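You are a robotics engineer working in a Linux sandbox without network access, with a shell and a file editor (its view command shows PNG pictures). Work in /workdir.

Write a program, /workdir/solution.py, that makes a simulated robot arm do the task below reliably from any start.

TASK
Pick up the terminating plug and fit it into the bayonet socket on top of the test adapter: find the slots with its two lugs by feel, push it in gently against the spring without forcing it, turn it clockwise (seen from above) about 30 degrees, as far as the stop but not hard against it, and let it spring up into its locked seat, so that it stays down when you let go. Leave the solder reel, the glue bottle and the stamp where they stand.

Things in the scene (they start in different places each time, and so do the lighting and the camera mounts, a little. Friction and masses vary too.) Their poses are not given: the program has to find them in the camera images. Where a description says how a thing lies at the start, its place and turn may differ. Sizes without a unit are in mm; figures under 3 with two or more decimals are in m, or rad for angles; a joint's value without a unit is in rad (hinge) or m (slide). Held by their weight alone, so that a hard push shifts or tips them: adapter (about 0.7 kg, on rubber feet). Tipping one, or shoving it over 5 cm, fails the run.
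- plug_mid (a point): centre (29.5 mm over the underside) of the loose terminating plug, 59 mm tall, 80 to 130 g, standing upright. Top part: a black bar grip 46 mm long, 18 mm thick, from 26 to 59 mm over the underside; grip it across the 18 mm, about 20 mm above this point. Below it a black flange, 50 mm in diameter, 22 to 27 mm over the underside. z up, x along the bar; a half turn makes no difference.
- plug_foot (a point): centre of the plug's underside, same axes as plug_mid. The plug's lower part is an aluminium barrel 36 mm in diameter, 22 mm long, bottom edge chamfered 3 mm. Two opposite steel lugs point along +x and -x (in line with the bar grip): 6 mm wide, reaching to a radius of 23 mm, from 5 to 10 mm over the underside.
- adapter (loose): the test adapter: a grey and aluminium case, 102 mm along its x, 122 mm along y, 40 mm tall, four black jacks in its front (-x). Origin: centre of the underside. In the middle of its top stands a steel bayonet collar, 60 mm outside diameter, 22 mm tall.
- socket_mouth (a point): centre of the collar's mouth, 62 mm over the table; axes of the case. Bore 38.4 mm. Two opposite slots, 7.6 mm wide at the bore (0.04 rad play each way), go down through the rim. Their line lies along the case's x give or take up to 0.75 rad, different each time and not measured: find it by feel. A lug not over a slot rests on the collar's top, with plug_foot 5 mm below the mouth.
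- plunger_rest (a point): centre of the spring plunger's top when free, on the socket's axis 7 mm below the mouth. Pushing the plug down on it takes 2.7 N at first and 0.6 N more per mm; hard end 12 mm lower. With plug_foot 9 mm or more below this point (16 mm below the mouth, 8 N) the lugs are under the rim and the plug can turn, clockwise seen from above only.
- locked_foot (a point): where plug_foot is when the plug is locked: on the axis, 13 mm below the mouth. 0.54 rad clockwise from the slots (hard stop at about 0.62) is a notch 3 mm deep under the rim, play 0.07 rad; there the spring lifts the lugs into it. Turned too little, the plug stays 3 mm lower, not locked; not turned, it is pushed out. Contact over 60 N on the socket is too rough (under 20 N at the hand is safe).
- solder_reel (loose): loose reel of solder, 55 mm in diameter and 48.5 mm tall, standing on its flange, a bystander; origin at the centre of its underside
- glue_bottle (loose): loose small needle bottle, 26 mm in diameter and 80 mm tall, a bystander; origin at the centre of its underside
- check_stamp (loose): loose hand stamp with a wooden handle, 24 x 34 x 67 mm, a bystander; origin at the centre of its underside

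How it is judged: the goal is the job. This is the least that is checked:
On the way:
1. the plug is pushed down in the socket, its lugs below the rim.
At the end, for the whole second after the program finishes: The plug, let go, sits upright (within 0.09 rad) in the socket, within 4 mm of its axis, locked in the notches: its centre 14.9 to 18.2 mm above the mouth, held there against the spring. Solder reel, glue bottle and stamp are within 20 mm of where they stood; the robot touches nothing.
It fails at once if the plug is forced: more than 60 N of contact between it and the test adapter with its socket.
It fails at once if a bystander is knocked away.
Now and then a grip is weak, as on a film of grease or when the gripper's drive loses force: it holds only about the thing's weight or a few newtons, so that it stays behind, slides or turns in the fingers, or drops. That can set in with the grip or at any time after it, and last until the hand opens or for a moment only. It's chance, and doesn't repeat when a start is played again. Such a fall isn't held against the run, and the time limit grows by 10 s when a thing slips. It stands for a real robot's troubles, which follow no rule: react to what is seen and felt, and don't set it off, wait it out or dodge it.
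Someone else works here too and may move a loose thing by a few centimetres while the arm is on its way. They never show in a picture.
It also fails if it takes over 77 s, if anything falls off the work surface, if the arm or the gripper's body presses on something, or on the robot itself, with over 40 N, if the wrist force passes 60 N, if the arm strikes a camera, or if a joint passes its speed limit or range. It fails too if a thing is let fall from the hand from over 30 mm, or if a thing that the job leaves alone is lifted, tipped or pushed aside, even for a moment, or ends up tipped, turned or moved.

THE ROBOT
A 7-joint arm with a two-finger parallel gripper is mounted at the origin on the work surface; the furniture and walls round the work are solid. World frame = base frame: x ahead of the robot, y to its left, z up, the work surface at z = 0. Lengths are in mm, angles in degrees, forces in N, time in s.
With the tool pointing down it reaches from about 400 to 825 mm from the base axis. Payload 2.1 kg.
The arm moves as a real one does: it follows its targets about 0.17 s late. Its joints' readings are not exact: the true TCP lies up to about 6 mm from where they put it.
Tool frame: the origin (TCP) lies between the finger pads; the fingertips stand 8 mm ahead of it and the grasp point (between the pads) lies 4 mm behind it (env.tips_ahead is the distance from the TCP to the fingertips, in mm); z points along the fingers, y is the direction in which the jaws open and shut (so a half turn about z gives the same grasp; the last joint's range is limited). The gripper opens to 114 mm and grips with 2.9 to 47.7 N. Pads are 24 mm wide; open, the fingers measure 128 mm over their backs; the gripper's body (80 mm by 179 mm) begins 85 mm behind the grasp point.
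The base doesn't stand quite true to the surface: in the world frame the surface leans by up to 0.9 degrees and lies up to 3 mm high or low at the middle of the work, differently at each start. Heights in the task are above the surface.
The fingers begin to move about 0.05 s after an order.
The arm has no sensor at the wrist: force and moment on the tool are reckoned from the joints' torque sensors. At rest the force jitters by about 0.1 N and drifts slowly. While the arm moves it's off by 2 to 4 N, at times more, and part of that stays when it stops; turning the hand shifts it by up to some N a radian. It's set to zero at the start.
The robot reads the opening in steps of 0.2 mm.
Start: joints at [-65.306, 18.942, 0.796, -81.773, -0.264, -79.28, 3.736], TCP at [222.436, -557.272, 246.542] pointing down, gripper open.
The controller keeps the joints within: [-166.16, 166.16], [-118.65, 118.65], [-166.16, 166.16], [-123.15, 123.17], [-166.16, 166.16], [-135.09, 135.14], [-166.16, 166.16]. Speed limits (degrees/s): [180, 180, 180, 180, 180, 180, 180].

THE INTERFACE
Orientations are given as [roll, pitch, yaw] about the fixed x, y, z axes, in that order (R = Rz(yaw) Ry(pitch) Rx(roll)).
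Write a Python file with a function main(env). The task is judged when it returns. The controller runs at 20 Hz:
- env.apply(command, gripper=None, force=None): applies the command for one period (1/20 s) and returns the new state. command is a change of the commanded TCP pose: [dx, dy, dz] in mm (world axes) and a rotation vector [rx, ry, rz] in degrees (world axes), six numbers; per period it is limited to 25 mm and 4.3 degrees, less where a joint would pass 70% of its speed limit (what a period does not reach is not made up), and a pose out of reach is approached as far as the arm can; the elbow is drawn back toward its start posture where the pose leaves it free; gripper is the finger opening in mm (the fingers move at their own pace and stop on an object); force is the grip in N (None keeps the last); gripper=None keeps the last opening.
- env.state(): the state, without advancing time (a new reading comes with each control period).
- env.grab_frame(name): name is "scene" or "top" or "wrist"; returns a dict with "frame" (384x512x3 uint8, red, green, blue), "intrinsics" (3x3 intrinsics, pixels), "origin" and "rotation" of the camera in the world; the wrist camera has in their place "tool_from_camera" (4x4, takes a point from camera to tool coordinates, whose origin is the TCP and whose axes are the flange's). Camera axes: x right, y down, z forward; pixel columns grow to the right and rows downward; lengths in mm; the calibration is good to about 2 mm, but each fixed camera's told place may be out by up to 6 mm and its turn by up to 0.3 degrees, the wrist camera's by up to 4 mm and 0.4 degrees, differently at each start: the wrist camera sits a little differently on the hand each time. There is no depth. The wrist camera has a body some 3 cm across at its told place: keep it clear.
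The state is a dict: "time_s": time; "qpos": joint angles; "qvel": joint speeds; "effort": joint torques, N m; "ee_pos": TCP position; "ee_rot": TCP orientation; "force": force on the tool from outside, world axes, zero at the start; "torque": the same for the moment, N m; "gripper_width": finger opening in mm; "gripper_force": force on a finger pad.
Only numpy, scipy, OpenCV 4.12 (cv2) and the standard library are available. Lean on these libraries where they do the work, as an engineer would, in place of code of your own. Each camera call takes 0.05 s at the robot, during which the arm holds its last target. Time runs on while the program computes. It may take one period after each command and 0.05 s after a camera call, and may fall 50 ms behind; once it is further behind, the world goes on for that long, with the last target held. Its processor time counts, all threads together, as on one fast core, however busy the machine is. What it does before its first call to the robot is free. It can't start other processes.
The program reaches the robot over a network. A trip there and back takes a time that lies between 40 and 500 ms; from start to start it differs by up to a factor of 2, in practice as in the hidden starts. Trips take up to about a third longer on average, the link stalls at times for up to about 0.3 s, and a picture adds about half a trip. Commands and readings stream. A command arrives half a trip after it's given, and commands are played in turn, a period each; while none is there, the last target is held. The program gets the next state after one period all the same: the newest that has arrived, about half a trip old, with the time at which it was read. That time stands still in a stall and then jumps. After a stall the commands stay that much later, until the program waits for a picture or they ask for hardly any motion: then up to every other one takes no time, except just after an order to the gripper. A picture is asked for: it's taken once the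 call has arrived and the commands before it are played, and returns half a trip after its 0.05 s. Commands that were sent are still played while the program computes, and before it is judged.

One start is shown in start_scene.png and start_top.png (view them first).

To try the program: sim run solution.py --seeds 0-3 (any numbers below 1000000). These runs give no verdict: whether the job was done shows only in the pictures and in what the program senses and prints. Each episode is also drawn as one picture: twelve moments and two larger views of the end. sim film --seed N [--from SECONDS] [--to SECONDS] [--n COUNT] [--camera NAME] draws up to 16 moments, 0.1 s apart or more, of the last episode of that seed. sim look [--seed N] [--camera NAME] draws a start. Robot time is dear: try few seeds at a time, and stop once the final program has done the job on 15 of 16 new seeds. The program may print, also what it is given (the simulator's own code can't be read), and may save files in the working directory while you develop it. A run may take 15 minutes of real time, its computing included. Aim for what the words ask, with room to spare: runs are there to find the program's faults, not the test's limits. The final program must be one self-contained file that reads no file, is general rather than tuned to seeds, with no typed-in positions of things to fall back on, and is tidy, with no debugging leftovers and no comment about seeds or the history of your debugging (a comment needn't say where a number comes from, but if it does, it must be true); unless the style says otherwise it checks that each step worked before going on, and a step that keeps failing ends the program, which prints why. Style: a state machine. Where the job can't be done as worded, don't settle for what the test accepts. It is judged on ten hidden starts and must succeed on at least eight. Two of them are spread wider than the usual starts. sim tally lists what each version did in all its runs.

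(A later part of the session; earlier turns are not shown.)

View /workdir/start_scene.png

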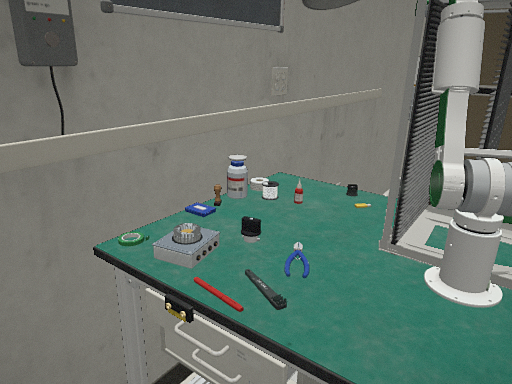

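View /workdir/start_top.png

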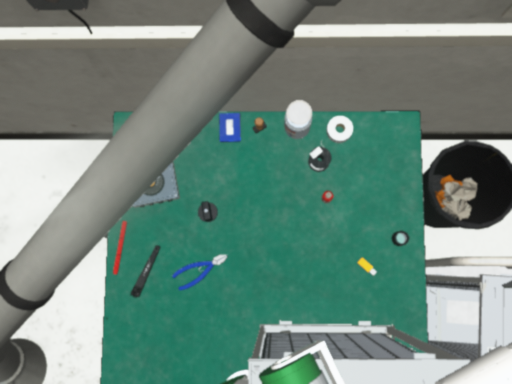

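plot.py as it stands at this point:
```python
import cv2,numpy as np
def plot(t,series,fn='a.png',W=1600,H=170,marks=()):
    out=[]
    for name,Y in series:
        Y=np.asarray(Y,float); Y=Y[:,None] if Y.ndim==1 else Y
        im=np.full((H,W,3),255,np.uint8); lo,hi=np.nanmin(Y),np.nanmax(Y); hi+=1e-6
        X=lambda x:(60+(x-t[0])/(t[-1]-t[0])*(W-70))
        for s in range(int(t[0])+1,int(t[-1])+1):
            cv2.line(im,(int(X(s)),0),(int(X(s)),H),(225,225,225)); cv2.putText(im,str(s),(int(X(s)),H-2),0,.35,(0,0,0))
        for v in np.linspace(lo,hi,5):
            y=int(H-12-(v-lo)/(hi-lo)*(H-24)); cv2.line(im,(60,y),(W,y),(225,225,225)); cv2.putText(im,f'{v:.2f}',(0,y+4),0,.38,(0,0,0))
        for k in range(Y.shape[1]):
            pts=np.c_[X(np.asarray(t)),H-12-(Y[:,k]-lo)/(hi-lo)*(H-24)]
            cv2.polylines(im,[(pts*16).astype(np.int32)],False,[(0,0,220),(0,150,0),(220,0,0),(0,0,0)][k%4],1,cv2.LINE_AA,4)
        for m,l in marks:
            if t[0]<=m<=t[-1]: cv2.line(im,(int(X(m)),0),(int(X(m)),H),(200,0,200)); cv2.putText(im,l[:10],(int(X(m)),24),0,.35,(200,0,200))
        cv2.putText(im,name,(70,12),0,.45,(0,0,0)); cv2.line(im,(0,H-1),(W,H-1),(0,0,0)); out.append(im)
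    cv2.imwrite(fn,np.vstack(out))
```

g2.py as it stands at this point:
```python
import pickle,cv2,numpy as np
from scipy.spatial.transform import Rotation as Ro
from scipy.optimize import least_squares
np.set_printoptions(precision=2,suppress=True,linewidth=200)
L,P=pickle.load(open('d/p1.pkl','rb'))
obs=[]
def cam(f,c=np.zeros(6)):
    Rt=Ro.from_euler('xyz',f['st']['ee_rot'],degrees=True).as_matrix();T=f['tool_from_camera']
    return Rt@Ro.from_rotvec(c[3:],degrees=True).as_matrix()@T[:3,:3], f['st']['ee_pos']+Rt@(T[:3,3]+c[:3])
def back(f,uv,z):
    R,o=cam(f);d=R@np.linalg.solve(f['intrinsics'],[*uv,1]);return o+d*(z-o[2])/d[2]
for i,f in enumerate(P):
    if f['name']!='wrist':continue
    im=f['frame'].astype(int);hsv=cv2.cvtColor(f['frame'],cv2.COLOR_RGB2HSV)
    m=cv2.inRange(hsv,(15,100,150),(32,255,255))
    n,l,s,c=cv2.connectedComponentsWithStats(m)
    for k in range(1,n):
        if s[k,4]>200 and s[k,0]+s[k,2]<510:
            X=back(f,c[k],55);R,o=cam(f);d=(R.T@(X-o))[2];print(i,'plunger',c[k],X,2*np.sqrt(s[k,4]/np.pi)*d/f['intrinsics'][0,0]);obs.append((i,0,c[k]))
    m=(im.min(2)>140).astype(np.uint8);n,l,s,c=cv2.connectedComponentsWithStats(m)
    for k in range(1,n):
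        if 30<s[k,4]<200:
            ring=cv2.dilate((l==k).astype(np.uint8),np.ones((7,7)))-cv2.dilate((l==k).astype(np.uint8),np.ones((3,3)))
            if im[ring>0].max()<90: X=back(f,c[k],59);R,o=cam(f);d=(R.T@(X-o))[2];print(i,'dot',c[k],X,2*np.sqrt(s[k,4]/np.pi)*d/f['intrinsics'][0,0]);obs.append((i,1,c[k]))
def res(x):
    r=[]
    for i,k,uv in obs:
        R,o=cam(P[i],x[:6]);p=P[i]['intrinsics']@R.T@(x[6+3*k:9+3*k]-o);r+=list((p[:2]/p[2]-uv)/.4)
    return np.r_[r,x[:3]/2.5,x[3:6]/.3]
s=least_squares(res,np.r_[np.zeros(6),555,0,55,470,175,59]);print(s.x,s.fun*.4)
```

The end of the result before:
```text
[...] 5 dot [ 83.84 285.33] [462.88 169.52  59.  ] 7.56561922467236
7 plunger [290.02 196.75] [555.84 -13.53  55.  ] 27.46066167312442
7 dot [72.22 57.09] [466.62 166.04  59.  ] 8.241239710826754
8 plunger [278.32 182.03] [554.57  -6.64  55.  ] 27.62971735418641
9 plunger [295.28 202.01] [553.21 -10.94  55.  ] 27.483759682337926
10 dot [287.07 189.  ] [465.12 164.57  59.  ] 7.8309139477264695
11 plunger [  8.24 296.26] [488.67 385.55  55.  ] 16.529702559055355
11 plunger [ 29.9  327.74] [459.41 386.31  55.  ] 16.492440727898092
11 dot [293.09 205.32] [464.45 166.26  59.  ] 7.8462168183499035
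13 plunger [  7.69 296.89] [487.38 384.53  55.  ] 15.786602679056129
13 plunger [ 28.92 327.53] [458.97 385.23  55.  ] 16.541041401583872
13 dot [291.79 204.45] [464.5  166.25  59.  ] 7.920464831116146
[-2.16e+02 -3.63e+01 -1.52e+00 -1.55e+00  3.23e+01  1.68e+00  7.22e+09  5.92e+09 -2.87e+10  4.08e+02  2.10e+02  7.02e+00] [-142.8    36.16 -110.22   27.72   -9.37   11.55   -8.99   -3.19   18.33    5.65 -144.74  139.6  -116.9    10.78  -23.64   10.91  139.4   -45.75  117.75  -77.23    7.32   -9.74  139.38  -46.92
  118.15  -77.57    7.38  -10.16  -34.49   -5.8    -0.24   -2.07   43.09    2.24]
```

```bash
cd /workdir; sed -i 's/if s\[k,4\]>200 and/if s[k,4]>200 and i<10 and/' g2.py; python3 g2.py | tail -2
```

```text
13 dot [291.79 204.45] [464.5  166.25  59.  ] 7.920464831116146
[  1.75  -1.96  -0.03  -0.24   0.19  -0.21 557.03  -9.54  59.35 469.27 165.81  65.16] [ 0.27 -0.17 -0.31 -0.16 -0.17 -0.05  0.12 -0.05  0.    0.18  0.29 -0.   -0.02  0.12  0.01  0.21 -0.06 -0.12 -0.05 -0.06  0.28 -0.31 -0.01 -0.32  0.26 -0.29]
```

```bash
cd /workdir; cat lib0.py > p2.py; cat >> p2.py <<'E'
def main(env):
    a=A(env); off=np.array([-4.3,-1.4,2.6]); marks=[]
    def mark(s): marks.append((a.st['time_s'],s)); print(s,a.st['time_s'],a.st['ee_pos'],a.st['ee_rot'],a.st['force'],a.st['gripper_width'])
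    def base(): return np.mean([np.r_[l[0]['force'],l[0]['torque']] for l in a.log[-6:]],0)
    def F(n=2): return np.mean([np.r_[l[0]['force'],l[0]['torque']] for l in a.log[-n:]],0)-b
    D=np.array([469.3,165.8,65.2]);S=np.array([557,-9.5,59.35])
    def go(p,y,**k): a.go(np.array(p)-off,y,**k)
    try:
        go([480,-380,300],-35,v=400); go([D[0],D[1],200],-25,v=400,g=50); go(D+[0,0,40],-25); a.wait(.5); a.pic()
        go(D+[0,0,-15],-25,v=80); a.wait(.6); a.pic(); mark('close'); a.wait(1,g=0,f=40); a.pic(); mark('lift')
        go(D+[0,0,90],-25,v=120); a.wait(.4); a.pic()
        go(S+[0,0,95],60); a.wait(.6); a.pic(); go(S+[0,0,58],60,v=80); a.wait(1); a.pic(); a.wait(.4); b=base(); mark('desc')
        for i in range(100):
            a.step(a.p+[0,0,-.2])
            if F()[2]>5:break
        mark('hit'); a.wait(2); a.pic(); mark('rot'); yaw=60
        for i in range(130):
            yaw-=.3; a.step(R=down(yaw))
            if F()[5]+.006*(60-yaw)>.4: break
        mark('stop'); a.wait(1); a.pic()
        for i in range(8): yaw+=.3; a.step(R=down(yaw))
        a.wait(.5); mark('push')
        for i in range(60):
            a.step(a.p+[0,0,-.2])
            if F()[2]>16:break
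        mark('pushed'); a.wait(1); a.pic(); mark('turn'); y0=yaw
        for i in range(150):
            yaw-=.3; a.step(R=down(yaw))
            if F()[5]+.006*(60-yaw)>.5: break
        mark('stop'); a.wait(1)
        for i in range(12): yaw+=.3; a.step(R=down(yaw))
        mark('rise')
        for i in range(50):
            a.step(a.p+[0,0,.15])
            if F()[2]<-3:break
        mark('open');a.wait(1); a.wait(1,g=50); a.pic(); a.go(a.p+[0,0,50],yaw); a.wait(.5); a.pic(); a.pic('scene')
    finally:
        pickle.dump((a.log,a.pics,marks),open('/workdir/d/p2.pkl','wb'))
E
sim run p2.py --seeds 0
cat > v2.py <<'E'
import pickle,cv2,numpy as np
from plot import plot
L,P,M=pickle.load(open('d/p2.pkl','rb'))
L=[l for l in L if l[0]['time_s']>[m for m,s in M if s=='desc'][0]-.5 and l[0]['time_s']<M[-1][0]+2]
g=lambda k:np.array([l[0][k] for l in L])
t=g('time_s'); c=np.array([l[1] for l in L])+[-4.3,-1.4,2.6];cy=np.array([l[2][2] for l in L])
plot(t,[('z',np.c_[c[:,2],g('ee_pos')[:,2]]),('err',np.clip(g('ee_pos')-c,-8,8)),('yawerr',g('ee_rot')[:,2]-cy),('yaw',cy),('Fxy',g('force')[:,:2]-g('force')[0,:2]),('Fz',g('force')[:,2]),('Tz',g('torque')[:,2]-.006*cy),('w',g('gripper_width'))],marks=M)
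I=[p['frame'][...,::-1] for p in P];I+=[I[0]*0]*(12-len(I))
cv2.imwrite('b.png',np.vstack([np.hstack(I[i:i+4]) for i in (0,4,8)]))
E
python3 v2.py
```

View /workdir/a.png

View /workdir/b.png

```text
seed 0: ran (47.55 s)
  peaks (forces smoothed over 0.04 s; joint_speed as a share of its limit): {'wrist_N': 14.65, 'joint_speed': 0.45}
  printed:
    close 5.7 [467.63247385 164.96007728  49.33586615] [ 1.79530822e+02 -1.34264891e-01 -2.51531045e+01] [-7.08372981 -1.29712948 -0.36038189] 49.98
    lift 6.85 [469.50919358 165.84789947  50.38900681] [179.68894471  -0.25625051 -25.1596844 ] [-6.79527889 -0.44276109 -0.99001954] 17.748
    desc 13.6417 [556.3636762   -9.54065435 116.94438105] [179.75647927  -0.20796361  59.83508159] [-10.36344386 -12.71726559  -0.86054466] 17.748
    hit 16.1417 [557.86389746  -9.66692921 109.73849779] [179.58477572  -0.30109894  59.84129916] [-11.46730628 -12.27985055   5.53414578] 17.748
    rot 18.1333 [558.23836576  -9.76084989 109.50126357] [179.49876426  -0.34749112  59.82608225] [-11.84324136 -12.42515578   8.32281866] 17.748
    stop 24.7917 [557.20195111  -9.53526414 107.56919324] [179.68018048  -0.25491698  23.52615506] [-12.2503177   -6.45956213   0.3693324 ] 17.748
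    push 26.9167 [557.85281954  -9.45725941 107.7397219 ] [179.65202335  -0.35486319  23.13209482] [-11.67126167  -8.28242386   0.44440228] 17.748
    pushed 30.0583 [557.44327199  -9.46456555  98.15005546] [179.66905044  -0.29005579  23.28294778] [-10.71143436  -6.53154281   7.08229759] 17.748
    turn 31.0667 [557.4577929   -9.44601748  96.54644909] [179.66999711  -0.28902841  23.29752417] [-10.3471992   -6.55790647   8.49503912] 17.748
    stop 38.7417 [556.82861734  -9.61691507  95.7319888 ] [179.64801879  -0.28564961 -18.54228253] [-7.10862119 -0.79750761  9.54071307] 17.748
    rise 40.3333 [556.98668815  -9.75664192  95.67727241] [ 1.79553046e+02 -1.19121281e-01 -1.96894266e+01] [-8.12397505 -0.08018241 12.20854689] 17.748
    open 42.8417 [556.70382112  -9.99375841  98.91678814] [ 1.79576415e+02 -1.49753365e-01 -1.80944255e+01] [-5.52634677 -0.9302151   6.05240704] 17.748
seed 0 drawn, picture: /workdir/pics/film_3_0.png
1 run
```

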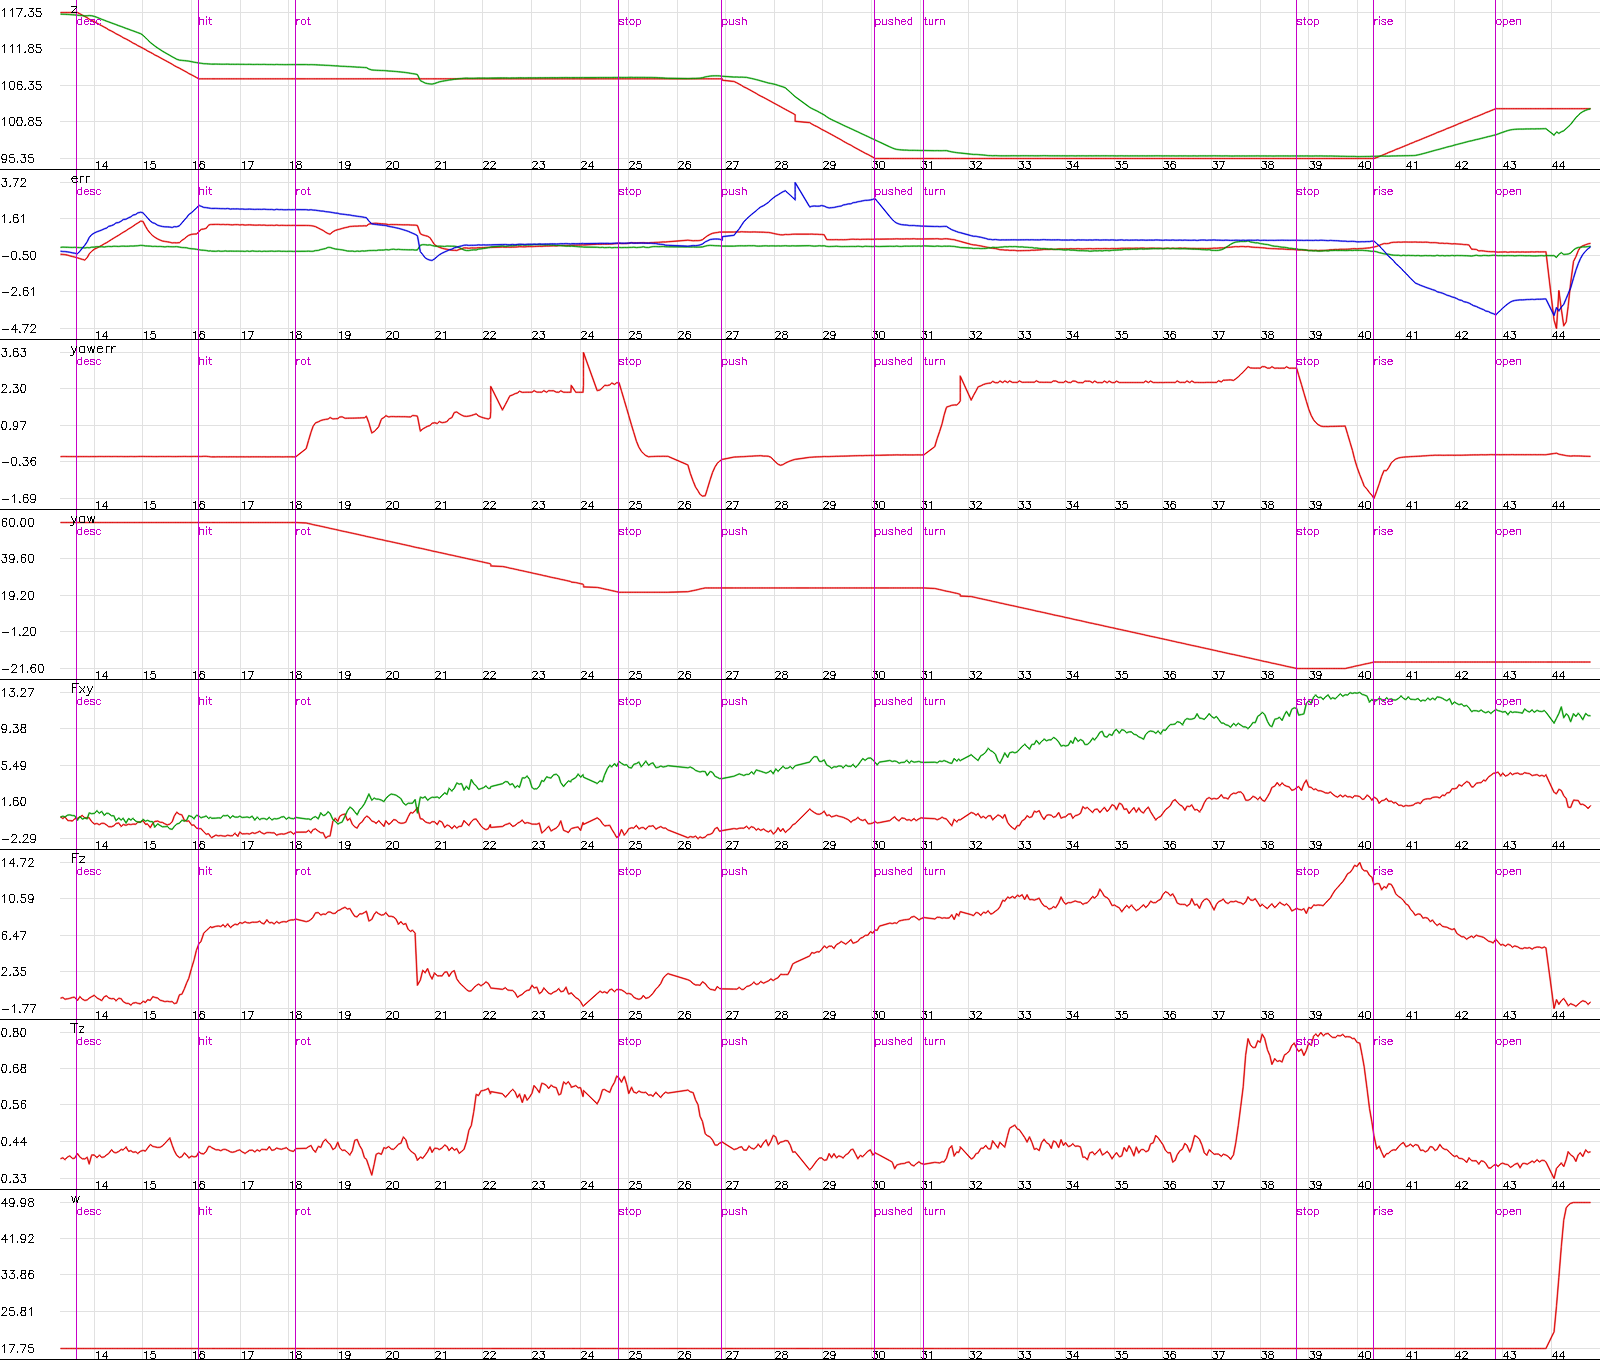

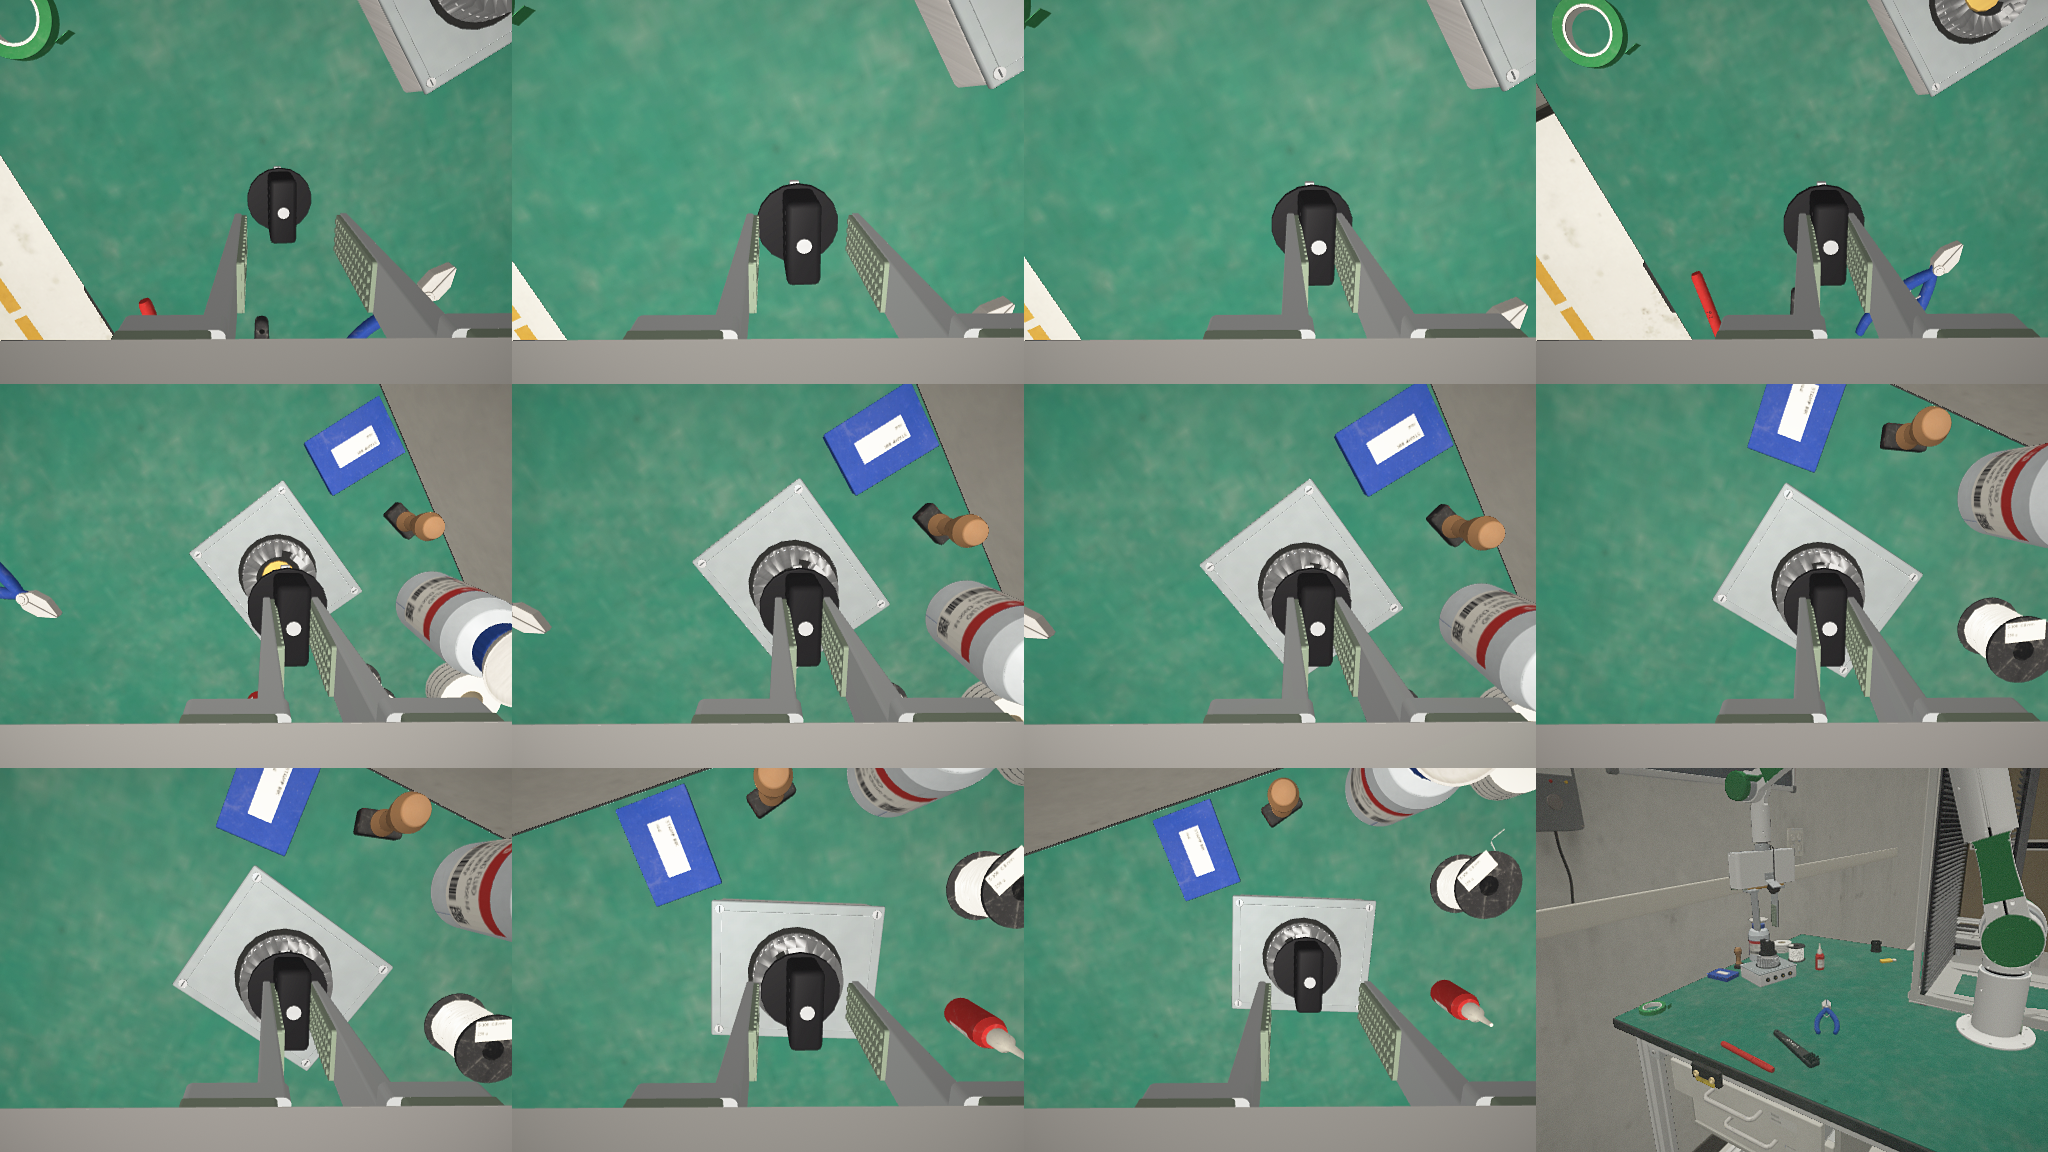

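```bash
cd /workdir; cat > g3.py <<'E'
import pickle,cv2,numpy as np
from scipy.spatial.transform import Rotation as Ro
L,P=pickle.load(open('d/p1.pkl','rb'))
def cam(f):
    if 'origin' in f: return Ro.from_euler('xyz',f['rotation'],degrees=True).as_matrix(),f['origin']
    Rt=Ro.from_euler('xyz',f['st']['ee_rot'],degrees=True).as_matrix();T=f['tool_from_camera']
    return Rt@T[:3,:3], f['st']['ee_pos']+Rt@T[:3,3]
A=np.zeros((3,3));b=np.zeros(3)
for i,uv in ((2,(458,78)),(3,(223,151.5)),(0,(306,122))):
    R,o=cam(P[i]);d=R@np.linalg.solve(P[i]['intrinsics'],[*uv,1]);d/=np.linalg.norm(d);M=np.eye(3)-np.outer(d,d);A+=M;b+=M@o
print(np.linalg.solve(A,b))
L,P,M=pickle.load(open('d/p2.pkl','rb'))
print([ (round(l[0]['time_s'],2),round(l[0]['gripper_force'],1),l[0]['gripper_width']) for l in L if 5.6<l[0]['time_s']<7.2])
cv2.imwrite('b.png',np.hstack([cv2.resize(P[i]['frame'][160:310,220:370,::-1],(600,600),interpolation=cv2.INTER_CUBIC) for i in (1,3,6)]))
f=P[1]['frame'];print(f[246,280:305]); print(f[100,100],f[220,258])
E
python3 g3.py; for s in 6 7 8 9 10 11 12 13 14 15 16 17; do sim look --seed $s --camera top; done >/dev/null;python3 -c "
import cv2,numpy as np
I=[cv2.imread(f'pics/look_{i}.png')[80:330,90:450] for i in range(14,26)]
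cv2.imwrite('a.png',np.vstack([np.hstack(I[0:4]),np.hstack(I[4:8]),np.hstack(I[8:12])]))
"
```

View /workdir/a.png

View /workdir/b.png

```text
[ 672.28383016 -124.13906691  129.06186013]
[(5.66, 0.0, 49.98), (5.7, 0.0, 49.98), (5.9, 0.0, 49.98), (5.96, 0.0, 49.98), (6.01, 0.0, 47.736000000000004), (6.05, 0.0, 43.656), (6.11, 0.0, 36.516), (6.15, 0.0, 31.008), (6.2, 0.0, 24.276), (6.25, 27.1, 17.951999999999998), (6.31, 39.8, 17.748), (6.36, 39.8, 17.748), (6.41, 39.8, 17.748), (6.45, 39.8, 17.748), (6.51, 39.8, 17.748), (6.55, 39.8, 17.748), (6.61, 39.8, 17.748), (6.66, 39.8, 17.748), (6.7, 39.8, 17.748), (6.76, 39.8, 17.748), (6.8, 39.8, 17.748), (6.85, 39.8, 17.748), (7.04, 39.8, 17.748), (7.1, 39.8, 17.748), (7.15, 39.8, 17.748)]
[[ 59  58  58]
 [ 60  58  58]
 [ 56  54  56]
 [ 56  54  54]
 [131 129 127]
 [255 255 255]
 [245 244 242]
 [243 242 240]
 [243 242 239]
 [242 241 239]
 [242 241 239]
 [243 241 238]
 [242 241 239]
 [242 241 239]
 [243 241 238]
 [242 241 238]
 [242 240 238]
 [242 240 239]
 [246 245 243]
 [255 255 253]
 [ 72  71  70]
 [ 45  43  44]
 [ 48  46  48]
 [ 49  47  49]
 [ 48  46  47]]
[ 72 150 121] [59 57 57]
```

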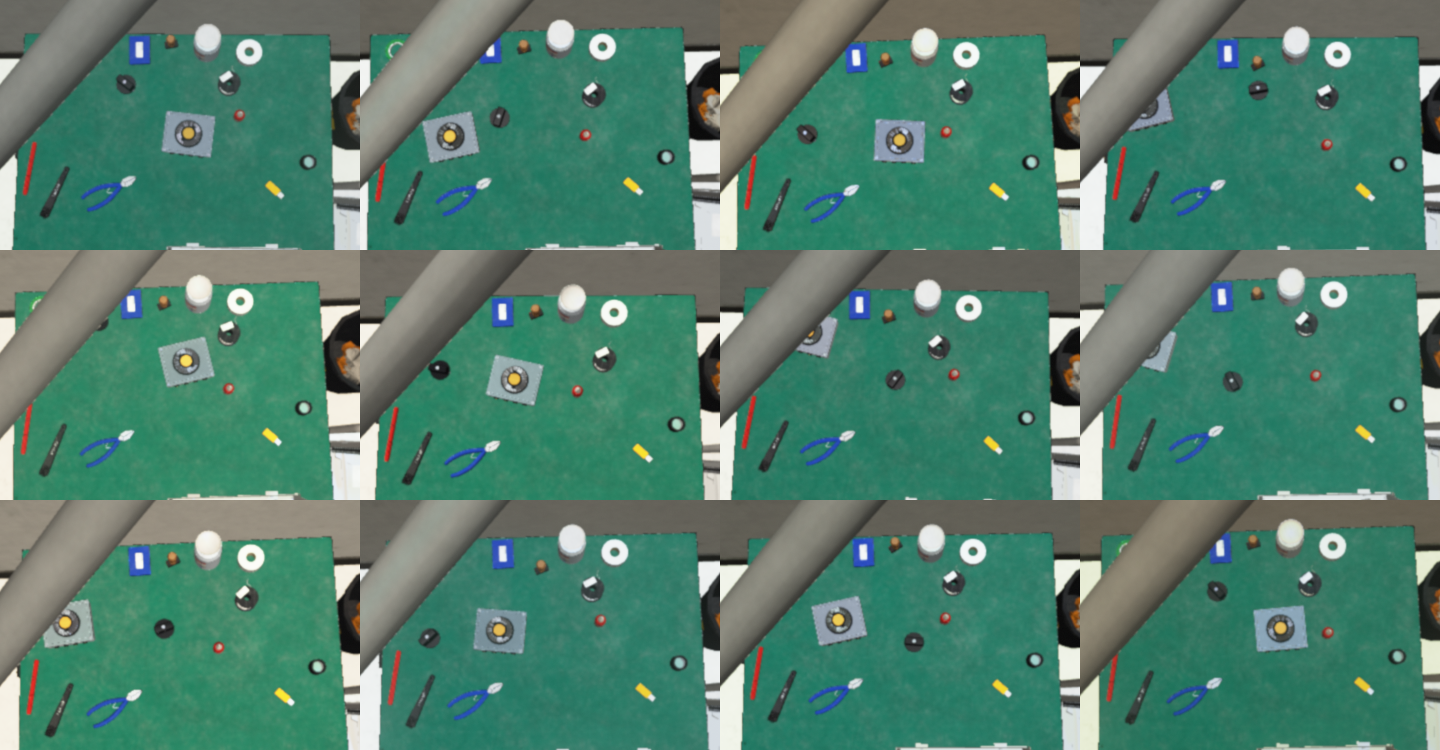

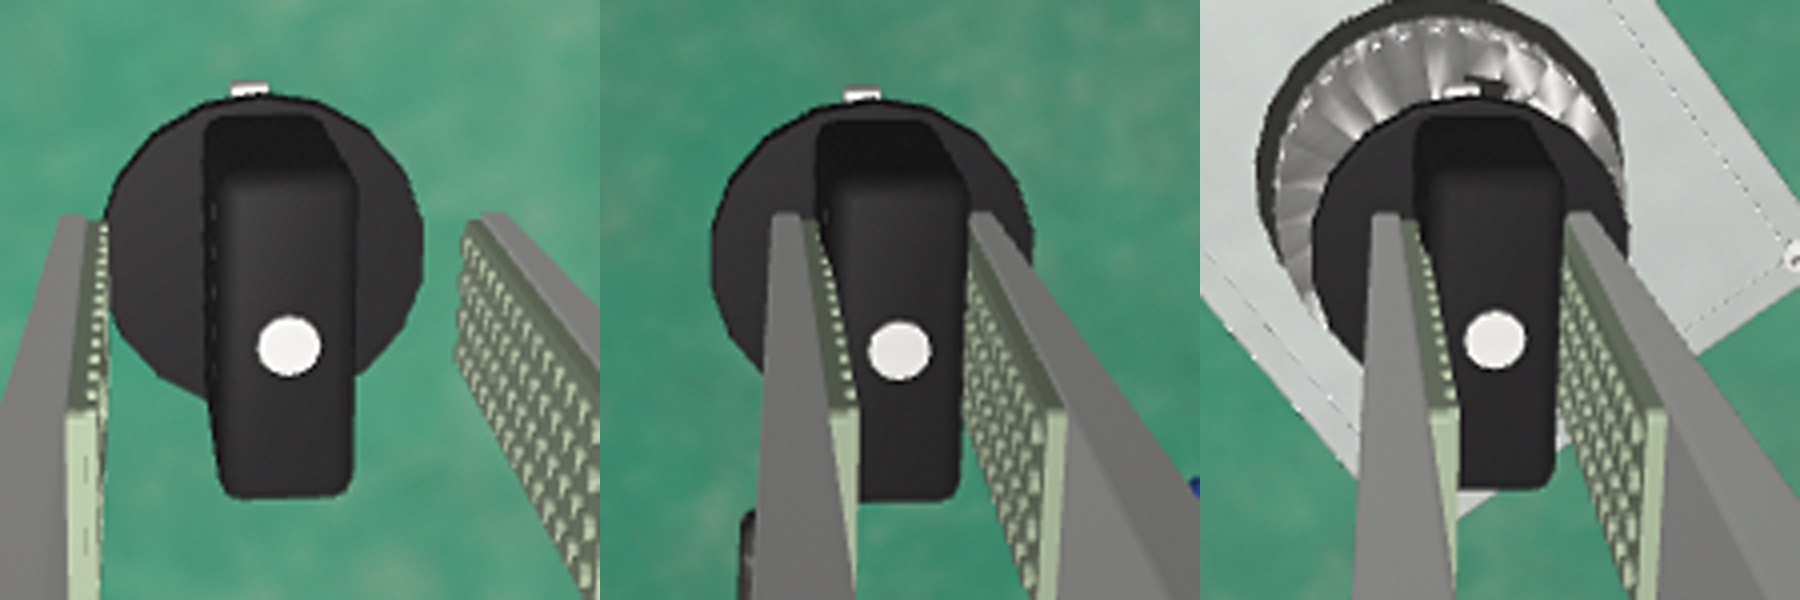

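```bash
cd /workdir; cat > vis.py <<'E'
"""Fit the terminating plug into the adapter's bayonet socket and lock it.

The wrist camera finds the plug (white dot on its black grip) and the socket
(brass plunger in a grey case). The slots, the stop and the locked seat are
found by feel. Units: mm, degrees, N, N m, s.
"""
import cv2
import numpy as np
from scipy.optimize import least_squares
from scipy.spatial.transform import Rotation

PERIOD = 0.05

# Plug, heights over its underside.
PLUG_TOP = 59.0
FLANGE_RADIUS, FLANGE_Z = 25.0, (22.0, 27.0)
BAR_HALF = (23.0, 9.0)
DOT_SIZE = 7.8
GRIP_DEPTH = 15.0           # TCP below the plug's top

# Adapter, heights over the table.
CASE_HALF, CASE_TOP = (51.0, 61.0), 40.0
PLUNGER_Z, PLUNGER_SIZE = 55.0, 27.3


def turn(yaw):
    """Rotation matrix about the vertical."""
    return Rotation.from_euler("z", yaw, degrees=True).as_matrix()


def pointing_down(yaw):
    return Rotation.from_euler("xyz", [180.0, 0.0, yaw], degrees=True)


def nearest_half_turn(yaw, reference):
    return reference + (yaw - reference + 90.0) % 180.0 - 90.0


# ------------------------------------------------------------------ vision

class View:
    """A wrist picture with its camera pose; `mount` corrects the told mounting."""

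    def __init__(self, frame, state, mount):
        self.image = frame["frame"]
        self.K = np.asarray(frame["intrinsics"], float)
        self.told = np.asarray(frame["tool_from_camera"], float)
        self.tcp = np.asarray(state["ee_pos"], float)
        self.tool = Rotation.from_euler("xyz", state["ee_rot"], degrees=True).as_matrix()
        self.set_mount(mount)

    def set_mount(self, mount):
        tilt = cv2.Rodrigues(np.radians(mount[3:]))[0]
        self.R = self.tool @ tilt @ self.told[:3, :3]
        self.origin = self.tcp + self.tool @ (self.told[:3, 3] + mount[:3])

    def project(self, points):
        p = (np.asarray(points) - self.origin) @ self.R @ self.K.T
        return p[..., :2] / p[..., 2:]

    def on_plane(self, pixel, z):
        ray = self.R @ np.linalg.solve(self.K, [pixel[0], pixel[1], 1.0])
        return self.origin + ray * (z - self.origin[2]) / ray[2]

    def pixels_per_mm(self, point):
        """Scale of a small level patch at `point`."""
        o, a, b = self.project(point + np.array([[0, 0, 0], [1, 0, 0], [0, 1, 0]]))
        return np.sqrt(abs(np.linalg.det([a - o, b - o])))

    def sample(self, points):
        """Colours at world points of shape (rows, columns, 3); black outside the picture."""
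        uv = self.project(points).astype(np.float32)
        return cv2.remap(self.image.astype(np.float32), uv, None, cv2.INTER_LINEAR)


def is_mat(rgb):
    rgb = np.asarray(rgb, np.float32)
    return rgb[..., 1] - rgb[..., 0] > 0.16 * (rgb[..., 1] + rgb[..., 0]) + 5.0


def round_blobs(mask, min_area, max_area):
    """Yield (centre, diameter) of the filled, roughly round blobs of a mask."""
    contours, _ = cv2.findContours(mask.astype(np.uint8), cv2.RETR_LIST, cv2.CHAIN_APPROX_NONE)
    for contour in contours:
        m = cv2.moments(contour)
        if not min_area < m["m00"] < max_area:
            continue
        radius = cv2.minEnclosingCircle(contour)[1]
        if m["m00"] > 0.55 * np.pi * radius ** 2:
            yield (np.array([m["m10"], m["m01"]]) / m["m00"],
                   2.0 * np.sqrt(m["m00"] / np.pi) + 1.0)


def white_dots(view):
    """Sub-pixel (centre, diameter) of every small white disc on a dark ground."""
    grey = view.image.min(axis=2).astype(np.float32)
    dots = []
    for centre, size in round_blobs(grey > 0.55 * np.percentile(grey, 99.5), 5, 400):
        half = int(0.5 * size + 3.5)
        u, v = np.round(centre).astype(int)
        if not (half <= u < grey.shape[1] - half and half <= v < grey.shape[0] - half):
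            continue
        window = np.s_[v - half:v + half + 1, u - half:u + half + 1]
        rows, cols = np.mgrid[window]
        distance = np.hypot(cols - centre[0], rows - centre[1]) - 0.5 * size
        ring = view.image[window].max(axis=2)[(distance > 1.2) & (distance < 2.6)]
        dark, light = np.median(ring), np.median(grey[window][distance < -1.0])
        if np.percentile(ring, 85) > 0.55 * light:
            continue
        cover = np.clip((grey[window] - dark) / (light - dark) * 1.2 - 0.1, 0, 1) * (distance < 1.6)
        area = cover.sum()
        dots.append((np.array([(cover * cols).sum(), (cover * rows).sum()]) / area,
                     2.0 * np.sqrt(area / np.pi)))
    return dots


def match_plug(view, top):
    """Best (overlap, yaw) of the dark outline with an upright plug whose dot is at `top`."""
    foot = top - [0.0, 0.0, PLUG_TOP]
    angles = np.linspace(0.0, 2.0 * np.pi, 24, endpoint=False)
    flange = np.array([[FLANGE_RADIUS * np.cos(a), FLANGE_RADIUS * np.sin(a), z]
                       for a in angles for z in FLANGE_Z])
    bar = np.array([[i * (BAR_HALF[0] - a), j * (BAR_HALF[1] - b), z]
                    for i in (-1, 1) for j in (-1, 1) for a, b in ((0.3, 2.0), (2.0, 0.3))
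                    for z in (FLANGE_Z[1], PLUG_TOP - 1.0)])
    size = 160
    zoom = size / (84.0 * view.pixels_per_mm(top))
    corner = view.project(foot + [0.0, 0.0, 35.0]) - 0.5 * size / zoom
    patch = cv2.warpAffine(view.image, np.c_[np.eye(2), -corner] * zoom, (size, size),
                           borderValue=(255, 255, 255))
    white = patch[size // 4:-size // 4, size // 4:-size // 4].min(axis=2).max()
    dark = ((patch.max(axis=2) < 0.45 * white) & ~is_mat(patch)).astype(np.uint8)
    dot = np.round((view.project(top) - corner) * zoom).astype(int)
    cv2.circle(dark, dot.tolist(), 11, 1, -1)

    def draw(mask, points):
        hull = cv2.convexHull(np.round((view.project(points) - corner) * zoom * 16).astype(np.int32))
        return cv2.fillConvexPoly(mask, hull, 1, shift=4)

    disc = draw(np.zeros_like(dark), foot + flange)
    near = cv2.dilate(draw(disc.copy(), foot + flange + [0, 0, 32.0]), np.ones((9, 9), np.uint8))
    dark &= near
    yaws = np.arange(0.0, 180.0, 3.0)
    overlap = []
    for yaw in yaws:
        model = draw(disc.copy(), foot + bar @ turn(yaw).T)
        overlap.append(np.count_nonzero(model & dark) / np.count_nonzero(model | dark))
    weight = np.clip(np.array(overlap) - max(overlap) + 0.3 * np.ptp(overlap) + 1e-9, 0.0, None)
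    return max(overlap), np.degrees(np.angle(weight @ np.exp(2j * np.radians(yaws)))) / 2.0


def find_plug(view, top_z):
    """(dot pixel, dot position, yaw) of the upright plug, or None."""
    best, found = 0.68, None
    for pixel, size in white_dots(view):
        top = view.on_plane(pixel, top_z)
        if 0.7 < size / view.pixels_per_mm(top) / DOT_SIZE < 1.45:
            overlap, yaw = match_plug(view, top)
            if overlap > best:
                best, found = overlap, (pixel, top, yaw)
    return found


def case_edges(centre, yaw):
    """Points along the rim of the case's top, and their outward normals."""
    points, normals = [], []
    for axis in (0, 1):
        for side in (-1.0, 1.0):
            normal, along = side * np.eye(3)[axis], np.eye(3)[1 - axis]
            for s in np.linspace(-0.85, 0.85, 16) * CASE_HALF[1 - axis]:
                points.append(normal * CASE_HALF[axis] + along * s)
                normals.append(normal)
    R = turn(yaw)
    return centre + np.array(points) @ R.T, np.array(normals) @ R.T


def fit_case(view, centre, yaw):
    """Refine the centre and yaw of the case's top on its edges; None if they are not there."""
    pose = np.r_[centre, yaw]
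    for reach in (8.0, 4.0):
        points, normals = case_edges(pose[:3], pose[3])
        steps = np.linspace(-reach, reach, 33)
        rgb = view.sample(points[:, None] + steps[:, None] * normals[:, None])
        mat, red = is_mat(rgb), rgb[..., 0]
        inner, outer = red[:, :4].mean(1), red[:, -4:].mean(1)
        side_hidden = ((view.origin - points) * normals).sum(1) < 4.0
        good = side_hidden & mat[:, -4:].all(1) & ~mat[:, :4].any(1) & (inner > 1.6 * outer)
        if good.sum() < 14 or np.count_nonzero(good.reshape(4, -1).sum(1) >= 4) < 3:
            return None
        share = np.clip((red[good] - outer[good, None]) / (inner - outer)[good, None], 0.0, 1.0)
        edge = np.trapezoid(share, steps, axis=1) - reach
        rays = points[good] + edge[:, None] * normals[good] - view.origin

        def gaps(p):
            model, outward = case_edges(p[:3], p[3])
            seen = view.origin + rays * ((p[2] - view.origin[2]) / rays[:, 2:])
            return ((seen - model[good]) * outward[good]).sum(1)

        fit = least_squares(lambda p: np.r_[gaps(p), 0.03 * (p[2] - centre[2])], pose,
                            loss="soft_l1", f_scale=0.3, max_nfev=12)
        pose = fit.x
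    return (pose[:3], pose[3]) if np.median(np.abs(gaps(pose))) < 0.6 else None


def find_case(view, top_z):
    """(centre of the case's top, yaw), found from the brass plunger in its middle, or None."""
    brass = cv2.inRange(cv2.cvtColor(view.image, cv2.COLOR_RGB2HSV), (12, 80, 110), (36, 255, 255))
    rise = np.array([0.0, 0.0, PLUNGER_Z - CASE_TOP])
    best, found = 0.5, None
    for pixel, size in round_blobs(brass, 60, 4000):
        plunger = view.on_plane(pixel, top_z + rise[2])
        if not 0.7 < size / view.pixels_per_mm(plunger) / PLUNGER_SIZE < 1.3:
            continue
        yaws = np.arange(-90.0, 90.0, 3.0)
        points, normals = np.swapaxes([case_edges(plunger - rise, yaw) for yaw in yaws], 0, 1)
        inside, outside = (is_mat(view.sample(points + d * normals)) for d in (-3.0, 3.0))
        score = (outside & ~inside).mean(1) - inside.mean(1)
        if score.max() > best - 0.2:
            best, found = score.max() + 0.2, (plunger - rise, yaws[score.argmax()])
    return found
E
cat > t1.py <<'E'
import pickle,time
from vis import *
np.set_printoptions(precision=2,suppress=True,linewidth=200)
m=np.array([1.75,-1.96,0,-.24,.19,-.21])
for fn in ('p1','p2'):
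    P=pickle.load(open(f'd/{fn}.pkl','rb'))[1]
    for i,f in enumerate(P):
        if f['name']!='wrist':continue
        v=View(f,f['st'],m);t=time.process_time()
        p=find_plug(v,64);t1=time.process_time();c=find_case(v,45);c2=fit_case(v,*(c or (np.array([557,-9.5,45]),7.)));t2=time.process_time()
        print(fn,i,v.tcp,'dots',white_dots(v)[:2],'\n   plug',p and (p[1],round(p[2],1),round(match_plug(v,p[1])[0],3)),'case',c,c2,round(t1-t,3),round(t2-t1,3))
E
python3 t1.py | sed 's/array//g;s/np.float64//g;s/np.float32//g'
```

```text
p1 2 [575.86  58.25 302.81] dots [] 
   plug None case (([556.95,  -8.98,  45.  ]), (9.0)) None 0.012 0.026
p1 5 [550.39  -0.96 152.46] dots [(([ 83.8 , 285.25]), (8.767926430391359))] 
   plug (([468.63, 166.35,  64.  ]), (-23.6), (0.942)) case (([557.08,  -9.68,  45.  ]), (6.0)) (([555.81,  -9.9 ,  40.73]), (7.498690496549221)) 0.013 0.041
p1 7 [549.88  -1.54 152.26] dots [(([72.13, 57.08]), (11.082565915608713))] 
   plug (([468.85, 166.37,  64.  ]), (-22.8), (0.943)) case (([556.92,  -9.3 ,  45.  ]), (6.0)) (([556.54,  -9.88,  41.59]), (7.3940297522748395)) 0.012 0.042
p1 8 [552.65  -1.32 152.52] dots [] 
   plug None case (([557.4 ,  -9.55,  45.  ]), (6.0)) (([556.7 ,  -8.59,  41.37]), (7.445378934484296)) 0.008 0.044
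p1 9 [550.29  -1.62 102.39] dots [] 
   plug None case (([557.27,  -9.41,  45.  ]), (6.0)) (([555.94,  -9.62,  41.17]), (7.53302864576734)) 0.01 0.033
p1 10 [464.84 172.89 152.76] dots [(([287.13, 189.02]), (9.628281126981008))] 
   plug (([469.13, 165.67,  64.  ]), (-25.4), (0.947)) case None None 0.012 0.003
p1 11 [466.1  173.69 103.03] dots [(([293.04, 205.23]), (11.686011120358875))] 
   plug (([468.88, 165.84,  64.  ]), (-25.1), (0.943)) case None None 0.011 0.002
p1 13 [464.99 173.18 102.13] dots [(([291.74, 204.42]), (11.71973121894579))] 
   plug (([468.87, 165.86,  64.  ]), (-29.5), (0.89)) case None None 0.011 0.002
p2 0 [467.7  167.24 104.64] dots [(([283.06, 212.83]), (11.481970698497918))] 
   plug (([467.8 , 167.62,  64.  ]), (-24.3), (0.936)) case None None 0.013 0.003
p2 1 [468.66 165.43  49.88] dots [(([291.78, 246.05]), (14.995402729202773))] 
   plug (([469.34, 166.18,  64.  ]), (-24.7), (0.913)) case None None 0.011 0.003
p2 2 [469.51 165.87  50.39] dots [(([294.39, 247.23]), (14.859966499608788))] 
   plug (([468.76, 165.69,  64.  ]), (-16.5), (0.753)) case None None 0.011 0.002
p2 3 [469.43 165.78 155.52] dots [(([294.36, 247.19]), (14.851123552226525))] 
   plug None case None None 0.009 0.003
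p2 4 [556.92  -9.26 154.57] dots [(([293.24, 244.42]), (14.626513014720643))] 
   plug None case None (([556.8 , -10.2 ,  41.31]), (7.3753216758271956)) 0.01 0.035
p2 5 [556.6   -9.51 117.12] dots [(([293.2 , 244.43]), (14.657304780900223))] 
   plug None case None (([557.  , -10.04,  41.56]), (7.433189506066695)) 0.012 0.033
p2 6 [558.24  -9.76 109.49] dots [(([293.28, 244.53]), (14.59904398719281))] 
   plug None case None (([557.07,  -9.9 ,  41.81]), (7.3937553927324196)) 0.011 0.03
p2 7 [557.41  -9.52 107.39] dots [(([293.26, 244.54]), (14.608467954384018))] 
   plug None case None (([556.89,  -9.91,  41.59]), (-11.78519309674145)) 0.012 0.037
p2 8 [557.45  -9.47  96.52] dots [(([293.32, 244.57]), (14.612990029144633))] 
   plug None case None None 0.012 0.014
p2 9 [557.21  -9.46 103.  ] dots [(([294.96, 244.91]), (14.480684767816324))] 
   plug (([533.29, -10.13,  64.  ]), (-20.6), (0.782)) case None None 0.012 0.014
p2 10 [557.08  -9.5  152.82] dots [(([285.45, 214.42]), (11.428467339341687))] 
   plug (([538.56, -10.1 ,  64.  ]), (-20.2), (0.795)) case None None 0.014 0.014
```

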